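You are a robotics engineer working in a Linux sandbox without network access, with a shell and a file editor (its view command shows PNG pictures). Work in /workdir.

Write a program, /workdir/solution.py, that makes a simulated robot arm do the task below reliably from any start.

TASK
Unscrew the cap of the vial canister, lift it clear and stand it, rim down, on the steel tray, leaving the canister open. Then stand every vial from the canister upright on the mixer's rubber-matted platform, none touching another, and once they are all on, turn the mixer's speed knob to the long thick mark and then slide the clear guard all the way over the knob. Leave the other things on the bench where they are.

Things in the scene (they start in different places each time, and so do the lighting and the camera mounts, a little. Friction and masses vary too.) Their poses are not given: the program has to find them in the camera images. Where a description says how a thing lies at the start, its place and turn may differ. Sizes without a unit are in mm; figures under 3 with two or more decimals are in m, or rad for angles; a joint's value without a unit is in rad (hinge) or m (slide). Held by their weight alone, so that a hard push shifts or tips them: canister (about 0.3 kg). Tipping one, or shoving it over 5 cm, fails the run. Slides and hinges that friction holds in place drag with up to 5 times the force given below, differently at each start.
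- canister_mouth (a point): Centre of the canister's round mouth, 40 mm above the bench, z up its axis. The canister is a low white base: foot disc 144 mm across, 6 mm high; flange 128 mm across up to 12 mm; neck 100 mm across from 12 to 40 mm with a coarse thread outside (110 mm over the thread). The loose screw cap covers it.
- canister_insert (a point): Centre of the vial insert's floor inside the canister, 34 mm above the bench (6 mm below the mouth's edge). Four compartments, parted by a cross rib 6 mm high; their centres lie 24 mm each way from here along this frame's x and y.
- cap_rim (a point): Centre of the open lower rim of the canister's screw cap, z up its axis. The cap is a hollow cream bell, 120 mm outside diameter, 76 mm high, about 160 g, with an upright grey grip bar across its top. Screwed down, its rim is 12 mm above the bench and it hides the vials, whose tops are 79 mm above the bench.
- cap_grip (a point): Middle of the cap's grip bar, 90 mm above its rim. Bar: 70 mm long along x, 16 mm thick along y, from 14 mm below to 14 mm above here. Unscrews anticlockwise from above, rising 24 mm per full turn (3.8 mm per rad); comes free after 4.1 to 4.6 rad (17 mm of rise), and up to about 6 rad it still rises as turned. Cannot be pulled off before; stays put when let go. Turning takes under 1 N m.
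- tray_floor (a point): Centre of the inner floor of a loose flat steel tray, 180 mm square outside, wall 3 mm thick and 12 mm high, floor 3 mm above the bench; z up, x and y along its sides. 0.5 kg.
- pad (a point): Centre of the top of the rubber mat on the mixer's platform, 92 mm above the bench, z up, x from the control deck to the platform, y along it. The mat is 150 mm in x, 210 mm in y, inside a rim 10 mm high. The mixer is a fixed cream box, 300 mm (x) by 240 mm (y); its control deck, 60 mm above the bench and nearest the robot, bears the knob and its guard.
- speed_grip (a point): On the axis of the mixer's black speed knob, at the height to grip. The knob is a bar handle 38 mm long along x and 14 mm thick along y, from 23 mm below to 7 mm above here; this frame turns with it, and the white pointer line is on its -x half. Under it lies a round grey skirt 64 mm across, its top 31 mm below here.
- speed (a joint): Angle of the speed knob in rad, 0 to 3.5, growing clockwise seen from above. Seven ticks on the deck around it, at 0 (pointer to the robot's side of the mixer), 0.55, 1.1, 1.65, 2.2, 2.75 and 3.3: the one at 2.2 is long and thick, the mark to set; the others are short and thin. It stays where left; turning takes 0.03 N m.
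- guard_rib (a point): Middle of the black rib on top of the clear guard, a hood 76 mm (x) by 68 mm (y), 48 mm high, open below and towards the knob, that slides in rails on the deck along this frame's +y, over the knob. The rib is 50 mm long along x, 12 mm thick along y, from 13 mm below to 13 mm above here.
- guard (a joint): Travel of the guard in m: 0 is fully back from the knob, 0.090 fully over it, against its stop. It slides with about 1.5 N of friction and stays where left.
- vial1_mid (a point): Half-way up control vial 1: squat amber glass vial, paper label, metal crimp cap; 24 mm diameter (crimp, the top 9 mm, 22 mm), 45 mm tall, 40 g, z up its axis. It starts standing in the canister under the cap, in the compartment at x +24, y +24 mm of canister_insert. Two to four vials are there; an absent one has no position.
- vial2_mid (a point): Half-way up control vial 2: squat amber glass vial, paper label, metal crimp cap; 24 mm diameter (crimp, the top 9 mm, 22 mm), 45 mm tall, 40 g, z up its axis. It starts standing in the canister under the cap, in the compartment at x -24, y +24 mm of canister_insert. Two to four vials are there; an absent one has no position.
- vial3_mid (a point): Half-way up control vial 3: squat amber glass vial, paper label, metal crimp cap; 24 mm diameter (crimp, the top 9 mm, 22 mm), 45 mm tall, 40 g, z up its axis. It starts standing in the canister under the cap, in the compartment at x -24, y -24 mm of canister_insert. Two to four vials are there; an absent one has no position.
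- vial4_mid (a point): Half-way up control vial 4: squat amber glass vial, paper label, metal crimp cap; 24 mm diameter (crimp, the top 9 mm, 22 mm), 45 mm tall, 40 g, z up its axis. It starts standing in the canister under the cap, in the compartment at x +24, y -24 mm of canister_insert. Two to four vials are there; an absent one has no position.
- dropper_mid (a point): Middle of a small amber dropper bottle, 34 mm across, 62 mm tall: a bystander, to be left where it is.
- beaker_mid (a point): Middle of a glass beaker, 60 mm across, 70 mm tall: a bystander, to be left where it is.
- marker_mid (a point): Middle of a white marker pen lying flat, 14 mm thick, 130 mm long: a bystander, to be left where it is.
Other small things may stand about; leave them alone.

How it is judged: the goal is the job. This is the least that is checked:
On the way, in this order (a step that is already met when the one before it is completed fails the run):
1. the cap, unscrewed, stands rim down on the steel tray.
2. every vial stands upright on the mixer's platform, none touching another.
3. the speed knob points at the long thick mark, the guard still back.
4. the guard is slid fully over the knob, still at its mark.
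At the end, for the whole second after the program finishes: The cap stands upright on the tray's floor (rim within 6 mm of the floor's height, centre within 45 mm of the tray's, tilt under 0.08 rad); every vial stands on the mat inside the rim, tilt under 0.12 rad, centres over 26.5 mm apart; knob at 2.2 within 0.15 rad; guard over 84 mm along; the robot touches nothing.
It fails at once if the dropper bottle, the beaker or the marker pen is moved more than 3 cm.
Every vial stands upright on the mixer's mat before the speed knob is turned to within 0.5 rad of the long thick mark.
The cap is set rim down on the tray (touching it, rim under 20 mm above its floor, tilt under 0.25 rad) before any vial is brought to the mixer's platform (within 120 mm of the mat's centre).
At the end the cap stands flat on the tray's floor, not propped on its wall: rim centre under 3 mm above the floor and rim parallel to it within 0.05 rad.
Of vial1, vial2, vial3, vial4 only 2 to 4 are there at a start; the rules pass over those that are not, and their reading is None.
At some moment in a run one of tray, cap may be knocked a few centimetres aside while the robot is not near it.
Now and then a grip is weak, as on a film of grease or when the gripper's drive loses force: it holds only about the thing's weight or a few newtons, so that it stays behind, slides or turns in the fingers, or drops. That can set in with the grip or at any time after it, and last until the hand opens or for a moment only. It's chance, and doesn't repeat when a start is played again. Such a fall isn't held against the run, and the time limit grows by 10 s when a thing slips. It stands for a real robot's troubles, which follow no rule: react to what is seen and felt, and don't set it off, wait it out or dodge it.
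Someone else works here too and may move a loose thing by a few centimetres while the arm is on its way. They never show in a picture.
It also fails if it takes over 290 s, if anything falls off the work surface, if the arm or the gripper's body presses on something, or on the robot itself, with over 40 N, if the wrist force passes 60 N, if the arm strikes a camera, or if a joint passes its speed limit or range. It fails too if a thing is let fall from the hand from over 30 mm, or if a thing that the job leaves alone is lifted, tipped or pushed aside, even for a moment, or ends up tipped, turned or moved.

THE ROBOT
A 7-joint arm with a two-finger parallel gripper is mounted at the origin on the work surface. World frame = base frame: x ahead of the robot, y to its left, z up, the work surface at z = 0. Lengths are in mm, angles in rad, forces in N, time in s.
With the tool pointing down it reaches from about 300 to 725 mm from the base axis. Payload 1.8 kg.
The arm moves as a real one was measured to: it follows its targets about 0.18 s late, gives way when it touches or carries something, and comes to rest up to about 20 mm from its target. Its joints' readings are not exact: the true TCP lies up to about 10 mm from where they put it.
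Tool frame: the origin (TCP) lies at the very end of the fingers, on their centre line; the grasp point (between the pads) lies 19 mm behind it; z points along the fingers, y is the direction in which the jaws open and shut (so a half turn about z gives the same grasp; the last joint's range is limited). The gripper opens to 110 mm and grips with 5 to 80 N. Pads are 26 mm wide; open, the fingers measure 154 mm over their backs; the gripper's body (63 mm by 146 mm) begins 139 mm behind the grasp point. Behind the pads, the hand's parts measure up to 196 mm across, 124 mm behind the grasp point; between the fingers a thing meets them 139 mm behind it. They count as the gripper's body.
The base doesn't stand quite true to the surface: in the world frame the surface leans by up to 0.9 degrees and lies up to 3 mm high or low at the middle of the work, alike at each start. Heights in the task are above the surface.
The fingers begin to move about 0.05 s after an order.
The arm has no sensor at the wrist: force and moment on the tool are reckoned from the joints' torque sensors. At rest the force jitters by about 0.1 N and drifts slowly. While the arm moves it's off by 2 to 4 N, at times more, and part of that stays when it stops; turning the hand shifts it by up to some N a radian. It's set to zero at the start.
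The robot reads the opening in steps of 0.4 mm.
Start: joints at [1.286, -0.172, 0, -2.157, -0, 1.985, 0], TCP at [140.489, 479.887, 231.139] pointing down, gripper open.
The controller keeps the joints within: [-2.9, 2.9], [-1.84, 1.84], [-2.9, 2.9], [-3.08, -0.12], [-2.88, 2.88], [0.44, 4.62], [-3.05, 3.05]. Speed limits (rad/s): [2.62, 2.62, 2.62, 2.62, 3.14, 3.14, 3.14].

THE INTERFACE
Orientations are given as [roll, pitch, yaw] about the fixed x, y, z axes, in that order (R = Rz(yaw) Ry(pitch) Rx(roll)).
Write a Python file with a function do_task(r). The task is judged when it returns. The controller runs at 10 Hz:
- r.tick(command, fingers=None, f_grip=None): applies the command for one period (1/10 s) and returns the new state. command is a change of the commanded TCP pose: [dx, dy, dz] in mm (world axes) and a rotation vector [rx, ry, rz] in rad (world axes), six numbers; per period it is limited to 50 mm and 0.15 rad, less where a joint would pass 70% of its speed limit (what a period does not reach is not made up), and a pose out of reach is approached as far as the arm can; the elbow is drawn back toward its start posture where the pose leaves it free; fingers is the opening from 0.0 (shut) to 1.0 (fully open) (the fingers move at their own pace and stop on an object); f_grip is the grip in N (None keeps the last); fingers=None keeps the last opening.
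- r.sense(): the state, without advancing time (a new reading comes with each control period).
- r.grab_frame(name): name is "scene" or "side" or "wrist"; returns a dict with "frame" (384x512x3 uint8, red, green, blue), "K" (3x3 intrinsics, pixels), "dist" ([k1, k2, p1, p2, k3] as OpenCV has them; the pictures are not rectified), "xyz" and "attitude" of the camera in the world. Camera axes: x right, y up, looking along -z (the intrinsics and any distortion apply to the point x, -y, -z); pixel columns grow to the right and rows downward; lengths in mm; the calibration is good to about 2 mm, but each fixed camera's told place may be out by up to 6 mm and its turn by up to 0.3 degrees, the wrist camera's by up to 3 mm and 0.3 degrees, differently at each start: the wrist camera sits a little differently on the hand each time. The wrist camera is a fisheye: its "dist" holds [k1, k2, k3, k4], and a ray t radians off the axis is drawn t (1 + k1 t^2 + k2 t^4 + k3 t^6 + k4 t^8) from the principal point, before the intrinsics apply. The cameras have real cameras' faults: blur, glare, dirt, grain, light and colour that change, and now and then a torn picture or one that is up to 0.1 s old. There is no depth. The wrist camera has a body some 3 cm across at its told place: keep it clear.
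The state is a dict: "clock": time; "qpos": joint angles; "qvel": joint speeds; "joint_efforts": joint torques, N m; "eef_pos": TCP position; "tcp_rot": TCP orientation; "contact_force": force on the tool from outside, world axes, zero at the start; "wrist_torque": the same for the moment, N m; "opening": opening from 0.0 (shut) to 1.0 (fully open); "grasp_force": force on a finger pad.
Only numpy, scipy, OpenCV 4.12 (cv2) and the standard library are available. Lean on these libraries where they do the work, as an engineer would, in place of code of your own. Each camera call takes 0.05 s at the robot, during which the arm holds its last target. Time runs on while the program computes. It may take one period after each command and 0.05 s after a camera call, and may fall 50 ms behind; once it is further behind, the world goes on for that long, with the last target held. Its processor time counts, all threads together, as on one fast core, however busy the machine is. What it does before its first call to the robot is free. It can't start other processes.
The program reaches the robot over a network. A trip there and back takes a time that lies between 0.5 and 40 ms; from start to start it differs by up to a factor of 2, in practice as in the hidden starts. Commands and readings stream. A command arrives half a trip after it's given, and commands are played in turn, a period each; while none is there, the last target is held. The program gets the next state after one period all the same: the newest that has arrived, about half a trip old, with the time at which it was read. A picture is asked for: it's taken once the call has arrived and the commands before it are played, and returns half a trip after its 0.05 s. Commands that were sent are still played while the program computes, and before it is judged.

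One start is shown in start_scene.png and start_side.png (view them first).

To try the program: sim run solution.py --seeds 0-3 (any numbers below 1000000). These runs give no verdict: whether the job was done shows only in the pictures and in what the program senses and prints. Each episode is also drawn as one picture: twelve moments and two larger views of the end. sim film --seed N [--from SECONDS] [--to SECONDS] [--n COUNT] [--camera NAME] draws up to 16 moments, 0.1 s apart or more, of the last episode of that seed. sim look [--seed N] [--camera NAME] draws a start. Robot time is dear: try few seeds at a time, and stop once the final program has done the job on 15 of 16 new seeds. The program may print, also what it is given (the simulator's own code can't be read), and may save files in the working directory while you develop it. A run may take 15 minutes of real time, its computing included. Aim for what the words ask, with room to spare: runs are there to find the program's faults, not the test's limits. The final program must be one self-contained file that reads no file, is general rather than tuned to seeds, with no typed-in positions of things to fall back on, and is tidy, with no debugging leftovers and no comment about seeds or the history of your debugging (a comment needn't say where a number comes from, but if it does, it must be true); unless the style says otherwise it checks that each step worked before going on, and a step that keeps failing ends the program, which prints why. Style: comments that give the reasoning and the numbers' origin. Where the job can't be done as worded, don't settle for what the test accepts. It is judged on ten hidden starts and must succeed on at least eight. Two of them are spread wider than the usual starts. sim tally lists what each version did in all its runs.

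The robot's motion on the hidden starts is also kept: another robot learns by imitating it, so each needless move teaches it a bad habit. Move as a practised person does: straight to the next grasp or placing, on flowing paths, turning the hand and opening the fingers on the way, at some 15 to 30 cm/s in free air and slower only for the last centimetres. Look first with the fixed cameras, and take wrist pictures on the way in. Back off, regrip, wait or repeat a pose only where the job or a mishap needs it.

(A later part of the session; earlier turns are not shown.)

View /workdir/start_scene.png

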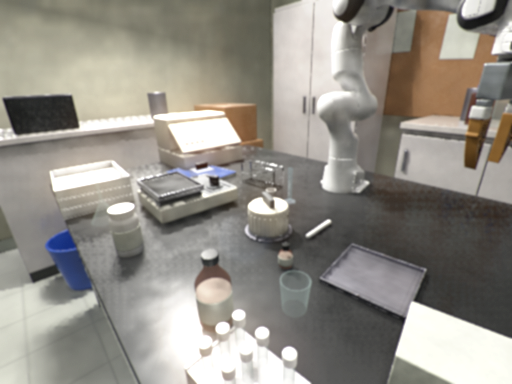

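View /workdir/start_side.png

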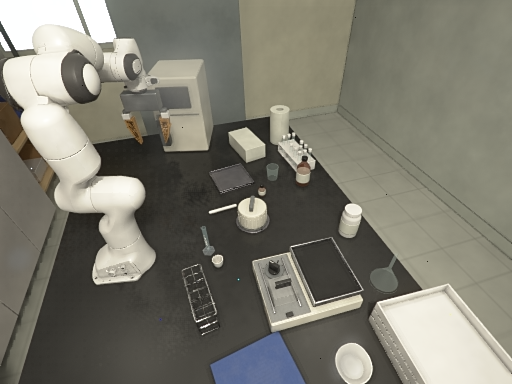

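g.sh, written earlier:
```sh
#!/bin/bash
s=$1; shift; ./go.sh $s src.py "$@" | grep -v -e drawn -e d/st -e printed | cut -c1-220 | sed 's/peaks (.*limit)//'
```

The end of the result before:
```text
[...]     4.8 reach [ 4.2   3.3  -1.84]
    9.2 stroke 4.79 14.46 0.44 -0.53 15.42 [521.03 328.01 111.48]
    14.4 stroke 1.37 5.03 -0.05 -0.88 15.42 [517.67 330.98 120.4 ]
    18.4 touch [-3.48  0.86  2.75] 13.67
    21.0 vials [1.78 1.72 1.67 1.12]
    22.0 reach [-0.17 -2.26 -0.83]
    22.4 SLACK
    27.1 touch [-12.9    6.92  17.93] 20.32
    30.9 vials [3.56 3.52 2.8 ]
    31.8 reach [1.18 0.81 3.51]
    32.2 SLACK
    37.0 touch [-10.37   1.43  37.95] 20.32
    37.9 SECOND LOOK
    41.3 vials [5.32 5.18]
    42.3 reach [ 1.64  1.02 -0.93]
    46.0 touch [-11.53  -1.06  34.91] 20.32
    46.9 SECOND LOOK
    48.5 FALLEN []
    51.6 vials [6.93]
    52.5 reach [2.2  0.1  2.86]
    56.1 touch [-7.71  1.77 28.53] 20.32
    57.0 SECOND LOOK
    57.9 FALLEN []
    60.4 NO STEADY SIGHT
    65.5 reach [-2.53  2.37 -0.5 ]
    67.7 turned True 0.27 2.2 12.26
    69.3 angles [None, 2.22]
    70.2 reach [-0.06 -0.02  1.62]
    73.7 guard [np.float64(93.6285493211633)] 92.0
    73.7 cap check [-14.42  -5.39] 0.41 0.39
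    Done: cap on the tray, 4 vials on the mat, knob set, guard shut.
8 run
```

```bash
cd /workdir; cat src.py | sed -n 1,480p
```

```bash
cd /workdir; sed -n 481,760p src.py
```

```bash
cd /workdir; sed -n '761,$p' src.py; cat g.sh rec.py u.py ed.py hook1.py t6.py
```

```text
"""Open the vial canister, stand its vials on the mixer, set the speed and shut the guard.

Things are found by matching models of their edges to the pictures: first with the fixed
cameras, then with the wrist camera on the way in. The wrist camera's told place comes from
the same inexact joint readings as the TCP's, so that error cancels for what it sees.

Units are mm, rad, N and s. Sizes are the task's unless a comment says they were measured.
A thing's pose is (x, y, z, yaw), with z the height of the bench under its model.
"""
import cv2
import numpy as np
from scipy.spatial.transform import Rotation

cv2.setNumThreads(1)  # processor time counts for all threads together


class Failure(Exception):
    """A step that keeps failing."""


# ---------------------------------------------------------------------------- geometry

def wrap(angle, period=2 * np.pi):
    return (angle + period / 2) % period - period / 2


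def apart(a, b):
    return float(np.hypot(a[0] - b[0], a[1] - b[1]))


def to_world(pose, x, y):
    c, s = np.cos(pose[3]), np.sin(pose[3])
    return pose[:2] + [c * x - s * y, s * x + c * y]


def to_local(pose, points):
    """x and y, in the pose's frame, of a point or an array of points."""
    c, s = np.cos(pose[3]), np.sin(pose[3])
    x, y = points[..., 0] - pose[0], points[..., 1] - pose[1]
    return c * x + s * y, c * y - s * x


def grid(*axes):
    return np.stack(np.meshgrid(*axes, indexing="ij"), -1).reshape(-1, len(axes))


def around(pose, reach, pitch, turns=0.0, lifts=0.0):
    steps = np.arange(-reach, reach + 0.1, pitch)
    return pose + grid(steps, steps, lifts, turns)


# ------------------------------------------------------------------------- edge models
# A model has a row per edge sample: point (3), unit tangent (3), sign, side.
# sign: +1 if, seen from above, the edge is brighter on its left, -1 on its right, 0 either.
# side: +1 if it shows only when its right side faces the camera, -1 only when not, 0 always.

def line(a, b, sign=0, gap=6.0):
    a, b = np.array(a, float), np.array(b, float)
    length = np.linalg.norm(b - a)
    n = max(1, round(length / gap))
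    along = (np.arange(n)[:, None] + 0.5) / n
    return np.c_[a + along * (b - a), np.tile([*(b - a) / length, sign, 0], (n, 1))]


def rect(x, y, z, size_x, size_y, sign=0, gap=6.0):
    """A level rectangle; sign +1 if it is brighter inside."""
    corners = [(x + i * size_x / 2, y + j * size_y / 2, z)
               for i, j in ((1, -1), (1, 1), (-1, 1), (-1, -1))]
    return np.vstack([line(corners[k - 1], corners[k], sign, gap) for k in range(4)])


def ring(z, radius, sign=0, n=36, side=0):
    """A level circle about the axis; sign +1 if it is brighter inside."""
    angle = np.arange(n) * 2 * np.pi / n
    c, s, one = np.cos(angle), np.sin(angle), np.ones(n)
    return np.c_[radius * c, radius * s, z * one, -s, c, 0 * one, sign * one, side * one]


def block(top, height):
    """An upright block: its outline runs along the far top edges and the near bottom edges."""
    far, near, foot = top.copy(), top.copy(), top.copy()
    far[:, 7], near[:, 6:], foot[:, 7] = -1, (0, 1), 1
    foot[:, 2] -= height
    return np.vstack([far, near, foot])


# The outline of the open fingers about the TCP (z up), measured in wrist pictures.
FINGERS = np.vstack([edge for s in (1, -1) for edge in (
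    line((15.6, 75 * s, 50), (13.4, 56 * s, 0), -s, 3),
    line((12, 55.5 * s, 0), (-12, 55.5 * s, 0), -s, 1.5),
    line((-13.4, 55.5 * s, 0), (-13.1, 55.5 * s, 50), -s, 3))])

# The cap as screwed down (rim at 12). Its top edge is rounded and shows 2 mm inside its wall.
CAP_TOP = ring(87, 58, 1, 64)
CAP_RIM = ring(13, 60, 0, 32, side=1)
BAR = block(rect(0, 0, 115.5, 70, 16, -1, 5), 27.5)
BAR_YAWS = np.arange(40) * np.pi / 40
OPEN_CANISTER = np.vstack([ring(5, 72), ring(36, 53, 1)])
TRAY = rect(0, 0, 12, 178, 178, 0, 20)
TRAY_NEAR = np.vstack([rect(0, 0, 12, size, size, sign, 14)
                       for size, sign in ((181, 1), (173, -1), (180, 0))])

# The mixer about the mat's centre. Knob axis, rim, rails and deck edges were measured in
# wrist pictures, and so were the knob's top (104 high) and its pointer line.
KNOB_X, KNOB_Y = -154.0, 56.0
MIXER = np.vstack([rect(0, 0, 102, 151, 211, -1, 20),
                   line((-216, 120, 58), (-216, -120, 58), 0, 20),
                   line((-85, 120, 58), (-216, 120, 58), 0, 20)])
MIXER_NEAR = np.vstack([rect(0, 0, 102, 151, 211, -1, 15), rect(0, 0, 102, 161, 221, 1, 15),
                        rect(KNOB_X - 42, 4, 65, 5.5, 187, 1, 12),
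                        rect(KNOB_X + 42, 4, 65, 5.5, 187, 1, 12),
                        line((-85, 120, 58), (-216, 120, 58), 1, 10),
                        line((-216, -120, 58), (-85, -120, 58), 1, 10)])
KNOB = np.vstack([rect(-10, 0, 104, 16, 3.2, 1, 1.2), rect(0, 0, 104, 38, 14, 0, 3)])
RIB = block(rect(0, 0, 134, 50, 12, -1, 3), 26)

# A vial's looks, measured in wrist pictures. Standing, it shows a dark septum 9 mm across in
# its bright crimp. Lying along x, it shows bands: glass (-1), label (+1), glass, crimp (+1).
VIAL_TOP = np.vstack([ring(45, 4.5, -1, 16), ring(45, 11, 0, 8)])
SEPTUM = np.clip(np.hypot(*np.mgrid[-8:9, -8:9]) - 4.5, -1, 1).astype(np.float32)
BANDS = np.float32([(x, y, 12 + np.sqrt(144 - y * y), pale)
                    for xs, pale in (((-20.5, -18.5), -1), ((-12, -8, -4, 0), 1),
                                     ((5.5, 8, 10.5), -1), ((16.5, 19.5), 1))
                    for x in xs for y in (-7, 0, 7)])


def foot(rise):
    """The canister's foot disc, in the frame of a cap that has risen on its thread."""
    return ring(4 - rise, 72, 0, 64, side=1)


def posed(vectors, poses):
    """The vectors turned by each pose's yaw: (poses, vectors, 3)."""
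    turns = Rotation.from_rotvec(poses[:, 3:4] * [0, 0, -1]).as_matrix()
    return vectors.astype(np.float32) @ turns.astype(np.float32)


# ------------------------------------------------------------------------------ vision

class View:
    """One picture, with its camera model and its edges."""

    def __init__(self, shot):
        self.rgb = shot["frame"]
        self.grey = cv2.transform(self.rgb.astype(np.float32), np.full((1, 3), 1 / 3))
        self.K, self.dist = np.asarray(shot["K"]).tolist(), np.asarray(shot["dist"]).tolist()
        self.fisheye = len(self.dist) == 4
        self.xyz = np.array(shot["xyz"], float)
        self.axes = Rotation.from_euler("xyz", shot["attitude"]).as_matrix() * [1, -1, -1]
        self.clear = np.ones(self.grey.shape, np.uint8)
        self.fields = {}

    def project(self, points):
        """Pixel columns and rows. Done here because OpenCV's calls also work out Jacobians,
        a waste on the million points of a search."""
        rays = np.asarray(points, np.float32) - self.xyz.astype(np.float32)
        rays = (rays.reshape(-1, 3) @ self.axes.astype(np.float32)).reshape(rays.shape)
        depth = np.maximum(rays[..., 2], 1)
        x, y = rays[..., 0] / depth, rays[..., 1] / depth
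        r2, k = x * x + y * y, self.dist
        if self.fisheye:  # the clamps keep points far outside from folding back into the picture
            r = np.sqrt(r2) + 1e-6
            t = np.minimum(np.arctan(r), 1.0)
            t2 = t * t
            gain = t / r * (1 + t2 * (k[0] + t2 * (k[1] + t2 * (k[2] + t2 * k[3]))))
        else:
            r2 = np.minimum(r2, 3)
            gain = 1 + r2 * (k[0] + r2 * (k[1] + r2 * k[4]))
        (fx, _, cx), (_, fy, cy), _ = self.K
        return x * gain * fx + cx, y * gain * fy + cy

    def sample(self, image, points):
        return cv2.remap(image, *self.project(points), cv2.INTER_LINEAR)

    def hide(self, points):
        """Ignore what the convex hull of these points covers."""
        hull = cv2.convexHull(np.stack(self.project(points), -1).round().astype(np.int32))
        cv2.fillConvexPoly(self.clear, hull, 0)
        self.fields = {}

    def field(self, blur):
        """Per pixel: the gradient, and the same with its angle doubled, which forgets the sign.

        It is scaled by the local contrast and the grain, so a clean edge counts about 1 in
        gloom and glare alike. Blurring it widens the range from which a fit is drawn in.
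        """
        if not self.fields:
            grey = cv2.GaussianBlur(self.grey, (0, 0), 1.0 if self.fisheye else 0.7)
            gx, gy = (cv2.Sobel(grey, cv2.CV_32F, i, 1 - i, scale=1 / 8) for i in (1, 0))
            size = cv2.magnitude(gx, gy) + 1e-6
            noise = 1.5 * float(np.median(size[::4, ::4])) + 0.004 * grey + 0.1
            w = self.clear / (2 * cv2.GaussianBlur(size, (0, 0), 3) + noise)
            self.fields[0] = cv2.merge(
                [gx * w, gy * w, (gx * gx - gy * gy) * w / size, 2 * gx * gy * w / size])
        if blur not in self.fields:
            self.fields[blur] = cv2.GaussianBlur(self.fields[0], (0, 0), blur)
        return self.fields[blur]

    def score(self, model, poses, blur=0):
        """How well the model's edges show at each pose: about 1 if all do, 0 in clutter."""
        points = posed(model[:, :3], poses) + poses[:, None, :3].astype(np.float32)
        tangents = posed(model[:, 3:6], poses)
        sign, side = model[:, 6:].T.astype(np.float32)
        (u, v), (u2, v2) = self.project(points), self.project(points + tangents)
        length = cv2.magnitude(u2 - u, v2 - v) + 1e-6
        nx, ny = (v2 - v) / length, (u - u2) / length
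        f = cv2.remap(self.field(blur), u, v, cv2.INTER_LINEAR)
        edge = np.where(sign == 0, f[..., 2] * (nx * nx - ny * ny) + f[..., 3] * 2 * nx * ny,
                        sign * (f[..., 0] * nx + f[..., 1] * ny))
        x, y, _ = self.xyz.tolist()
        facing = (x - points[..., 0]) * tangents[..., 1] - (y - points[..., 1]) * tangents[..., 0]
        shown = facing * side >= 0
        return (edge * shown).sum(1) / np.maximum(shown.sum(1), 1)


def match(views, model, poses, blur=0):
    return sum(view.score(model, poses, blur) for view in views) / len(views)


def refine(views, model, pose, step, blurs=(0, 0, 0)):
    """Pattern search, halving the step per entry of blurs; a zero step holds that coordinate."""
    moves = grid(*[(0, -s, s) if s else (0,) for s in step])
    for blur in blurs:
        for _ in range(5):
            scores = match(views, model, pose + moves, blur)
            pose = pose + moves[scores.argmax()]
            if scores.argmax() == 0:
                break
        moves = moves / 2
    return pose, float(scores.max())


def peaks(poses, scores, spacing, count):
    """The best (pose, score) pairs that lie more than `spacing` apart."""
    found = []
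    while len(poses) and len(found) < count:
        found.append((poses[scores.argmax()], scores.max()))
        far = np.hypot(*(poses - found[-1][0])[:, :2].T) > spacing
        poses, scores = poses[far], scores[far]
    return found


def search(views, model, poses, step, blur=2, count=4):
    """The best (pose, score) after refining the most promising few of the poses."""
    scores = np.concatenate([match(views, model, poses[i:i + 500], blur)
                             for i in range(0, len(poses), 500)])
    fits = [refine(views, model, pose, step, (blur, 0, 0, 0))
            for pose, _ in peaks(poses, scores, 4 * step[0], count)]
    return max(fits, key=lambda fit: fit[1])


def plan(centre, reach, pitch, ground):
    """A square map of poses about the centre, each at the height ground(poses)."""
    spots = around(np.r_[centre[:2], 0, 0], reach, pitch)
    spots[:, 2] = ground(spots)
    return spots.reshape(round(len(spots) ** 0.5), -1, 4)


def standing_vials(view, centre, reach, ground):
    """(pose, score) of upright vials. The score adds the septum's correlation to the edge
    score: in practice about 1.7 for a sharp vial and up to 1.15 for anything else."""
    spots = plan(centre, reach + 8, 1, ground)
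    # In its brightest channel amber glass is not dark, and so is not taken for a septum.
    tops = view.sample(view.rgb, spots[..., :3] + [0, 0, 45]).max(2).astype(np.float32)
    likeness = cv2.matchTemplate(tops, SEPTUM, cv2.TM_CCOEFF_NORMED).ravel()
    best = np.argpartition(-likeness, 200)[:200]
    spots = spots[8:-8, 8:-8].reshape(-1, 4)[best]
    found = peaks(spots, likeness[best] + view.score(VIAL_TOP, spots), 20, 6)
    [note("top", view, VIAL_TOP, *f) for f in found if f[1] > 1]
    return [(pose, score) for pose, score in found if score > 1.15]


def lying_vial(view, centre, reach, ground):
    """(pose, score) of the likeliest lying vial, yaw from its foot to its crimp. The score is
    a correlation with its bands: in practice 0.7 to 0.9 for a vial."""
    red, green, blue = cv2.split(cv2.GaussianBlur(view.rgb.astype(np.float32), (0, 0), 0.8))
    paleness = np.log((green + blue) / 2 + 5)
    redness = np.log(red + 5) - paleness
    pattern = (BANDS[:, 3] - BANDS[:, 3].mean()) / BANDS[:, 3].std() / len(BANDS)

    def likeness(poses):
        points = posed(BANDS[:, :3], poses) + poses[:, None, :3]
        pale, amber = view.sample(paleness, points), view.sample(redness, points)
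        fits = np.array([pale @ pattern / (pale.std(1) + 0.03),
                         -amber @ pattern / (amber.std(1) + 0.02)])
        return np.sqrt(fits.clip(0).prod(0)) * view.sample(view.clear, points).min(1)

    # Try each of the reddest spots as the glass shoulder, 8 mm from the middle.
    spots = plan(centre, reach, 3, ground)
    amber = view.sample(redness * view.clear, spots[..., :3] + [0, 0, 23])
    amber = cv2.blur(amber, (3, 3)) - cv2.blur(amber, (11, 11))
    spots = spots.reshape(-1, 4)[np.argsort(-amber.ravel())[:2 * reach]]
    yaws = np.arange(24) * np.pi / 12
    poses = spots[:, None] + np.c_[-8 * np.cos(yaws), -8 * np.sin(yaws), 0 * yaws, yaws]
    poses = poses.reshape(-1, 4)
    fits = []
    for pose, _ in peaks(poses, likeness(poses), 25, 3):
        near = around(pose, 5, 1, np.arange(-0.3, 0.31, 0.05))
        scores = likeness(near)
        fits.append((near[scores > scores.max() - 0.03].mean(0), scores.max()))  # a flat peak
    note("lying", view, rect(0, 0, 12, 45, 24, 0, 2), *max(fits, key=lambda fit: fit[1]))
    return max(fits, key=lambda fit: fit[1])


# ------------------------------------------------------------------------------ motion

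def attitude(pose):
    """Tool pointing down at yaw pose[3], leaning by pose[4] towards its camera's side."""
    return Rotation.from_euler("xyz", [np.pi, pose[4], pose[3]])


class Arm:
    """Flowing motion of the TCP in (x, y, z, yaw, lean).

    `goal` runs along straight legs. The path sent is its mean over the last 0.4 s, which
    rounds the corners and ramps the speed, so successive moves blend without a stop. Friction
    leaves the arm a few mm off that path; an integrator (`bias`) takes this up on the axes set
    in `trim`, which are cleared wherever something holds the hand.
    """

    # How the arm follows its targets: delays and their weights, from logged free motion.
    DELAYS, WEIGHTS = np.array([0.1, 0.2, 0.3, 0.4]), np.array([0.25, 0.36, 0.30, 0.09])

    def __init__(self, robot):
        self.robot = robot
        self.state = robot.sense()
        self.goal = np.r_[self.state["eef_pos"], self.state["tcp_rot"][2], 0.0]
        self.window = [self.goal] * 4
        self.past = [(self.state["clock"], self.goal)]
        self.sent = (self.goal[:3], attitude(self.goal))
        self.bias, self.trim = np.zeros(6), np.ones(6)
        self.width, self.squeeze = 110.0, 20.0
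        self.felt = [0.0]  # the upward force on the tool, period by period

    @property
    def pos(self):
        return np.array(self.state["eef_pos"])

    @property
    def axes(self):
        """The hand's axes as columns: towards the camera, along the jaws, up the fingers."""
        return Rotation.from_euler("xyz", self.state["tcp_rot"]).as_matrix() * [1, -1, -1]

    @property
    def yaw(self):
        return self.goal[3] + wrap(self.state["tcp_rot"][2] - self.goal[3])

    @property
    def gap(self):
        return 110 * self.state["opening"]

    def joint7(self, xy, yaw):
        """The last joint's angle at a pose: it follows the bearing from the base less the yaw."""
        swing = np.arctan2(xy[1], xy[0]) - np.arctan2(self.pos[1], self.pos[0])
        return self.state["qpos"][6] + swing - (yaw - self.yaw)

    def heading(self, xy, yaw, lowest=None):
        """The yaw, give or take half turns, that puts the last joint within half a turn above
        `lowest`; by default the one nearest the present heading that is within its range."""
        if lowest is None:
            lowest = np.clip(self.joint7(xy, self.goal[3]) - np.pi / 2, -2.95, 2.95 - np.pi)
        return yaw + np.pi * np.floor((self.joint7(xy, yaw) - lowest) / np.pi)

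    def step(self):
        self.window = self.window[1:] + [self.goal]
        path = np.mean(self.window, 0)
        pos = path[:3] + self.bias[:3]
        turn = Rotation.from_rotvec(self.bias[3:]) * attitude(path) * self.sent[1].inv()
        spin = turn.as_rotvec() * min(1, 0.149 / (turn.magnitude() + 1e-9))  # a period's limit
        self.state = self.robot.tick([*(pos - self.sent[0]), *spin],
                                     fingers=self.width / 110, f_grip=self.squeeze)
        self.sent = (pos, Rotation.from_rotvec(spin) * self.sent[1])
        self.felt.append(self.state["contact_force"][2])

        now = self.state["clock"]
        then, held = self.past[-1]
        self.past = self.past[-14:] + [(max(now - 0.1, then), held), (now, path)]
        times, poses = zip(*self.past)
        due = np.array([np.interp(now - self.DELAYS, times, axis) @ self.WEIGHTS
                        for axis in np.transpose(poses)])
        twist = attitude(due) * Rotation.from_euler("xyz", self.state["tcp_rot"]).inv()
        error = np.r_[np.clip(due[:3] - self.pos, -6, 6), np.clip(twist.as_rotvec(), -0.03, 0.03)]
        # At speed the error is mostly the delay model's own, so it counts for less.
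        pace = (path - due)[[0, 1, 2, 4, 4, 3]] / np.repeat([15, 0.1], 3)
        self.bias += 0.17 * self.trim * error / (1 + pace ** 2)

    def move(self, xy=None, z=None, yaw=None, lean=None, speed=260.0, least=1, until=None):
        """Run the goal along one leg, in `least` periods or more. True if `until` cut it short."""
        start, end = self.goal, self.goal.copy()
        for where, value in ((slice(0, 2), xy), (2, z), (3, yaw), (4, lean)):
            if value is not None:
                end[where] = value
        way = end - start
        turn_rate = 0.07 if start[4] or end[4] else 0.14  # a leaning hand swings the whole arm
        ticks = max(least, round(np.linalg.norm(way[:3]) / speed / 0.1),
                    int(np.ceil(np.linalg.norm(way[3:]) / turn_rate)))
        for k in range(1, ticks + 1):
            self.goal = end - way * (ticks - k) / ticks
            self.step()
            if until and until():
                return True
        return False

    def settle(self, within=4.0, ticks=9, until=None):
        """Let the arm catch up with the goal. True if `until` cut it short."""
        for _ in range(ticks):
            if (not np.ptp(self.window, 0).any() and abs(self.yaw - self.goal[3]) < 0.04
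                    and np.linalg.norm(self.pos - self.goal[:3]) < within):
                break
            self.step()
            if until and until():
                return True
        return False

    def halt(self, xy=None):
        """Stop pressing: drop the rest of the path and stay at the present height."""
        path = self.past[-1][1]
        self.goal = np.r_[path[:2] if xy is None else xy, self.pos[2], path[3:]]
        self.window = [self.goal] * 4

    def bumped(self):
        """The force reading drifts, but jitters by only about 1 N from period to period."""
        return self.felt[-1] - np.median(self.felt[-12:]) > 4

    def emptied(self):
        """Whether what was held is gone. A grip that slackens is tightened."""
        if self.state["grasp_force"] < 0.5 * self.squeeze:
            self.squeeze = 70.0
        return self.gap < 7

    def reach(self, xy, z, yaw=None):
        """Lower the open fingers around a thing. False if they land on something instead."""
        if self.move(xy, z, yaw, speed=110, until=self.bumped) or self.settle(until=self.bumped):
            self.halt()
        note("reach", self.pos - [*xy, z])
        return self.pos[2] < z + 10

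    def touch_down(self, xy, expected):
        """Go down, gently for the last 10 mm, until something bears the hand near `expected`."""
        if not self.move(xy, expected + 10, speed=90, until=self.bumped):
            self.trim[2] = 0
            if not self.move(z=expected - 22, speed=35, until=self.bumped):
                self.settle(1.5, 6, self.bumped)
        self.halt()
        note("touch", self.pos - [*xy, expected], self.gap)

    def take(self, thickness, force):
        """Grip a thing this thick (the pads give by up to 5 mm). False if it is not there."""
        self.width, self.squeeze = 0.0, force
        for k in range(10):
            before = self.gap
            self.step()
            if k >= 2 and abs(self.gap - before) < 1:
                break
        return abs(self.gap - thickness) < 6.5

    def release(self, width):
        self.width = width
        for _ in range(8):
            self.step()
            if self.gap > width - 14:
                break
        self.trim[:] = 1


# ----------------------------------------------------------------------------- the job

MARK = 2.2         # the knob's angle at the long thick mark
THREAD = 3.82      # the cap's rise per rad: 24 mm a turn
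FREE_RISE = 18.3   # a little more than the 4.6 rad after which the cap is free at the latest
BAR_GRIP = 96      # TCP height on the cap's model: finger tips 8 mm above its top
VIAL_GRIP = 16     # TCP height on a vial: in the canister, tips 10 mm above mouth and ribs
MAT = 92
CARRY = 170        # TCP height at which a held vial clears the guard's rib and standing vials
# Places on the mat, 56 mm or more apart, on its side nearest the canister; far ones first.
SLOTS = ((16, -8), (-40, -8), (16, 56), (-40, 56))


def finger_room(xy, yaw, others):
    """The gap between the fingers, opened around a vial at xy, and the nearest other vial.
```

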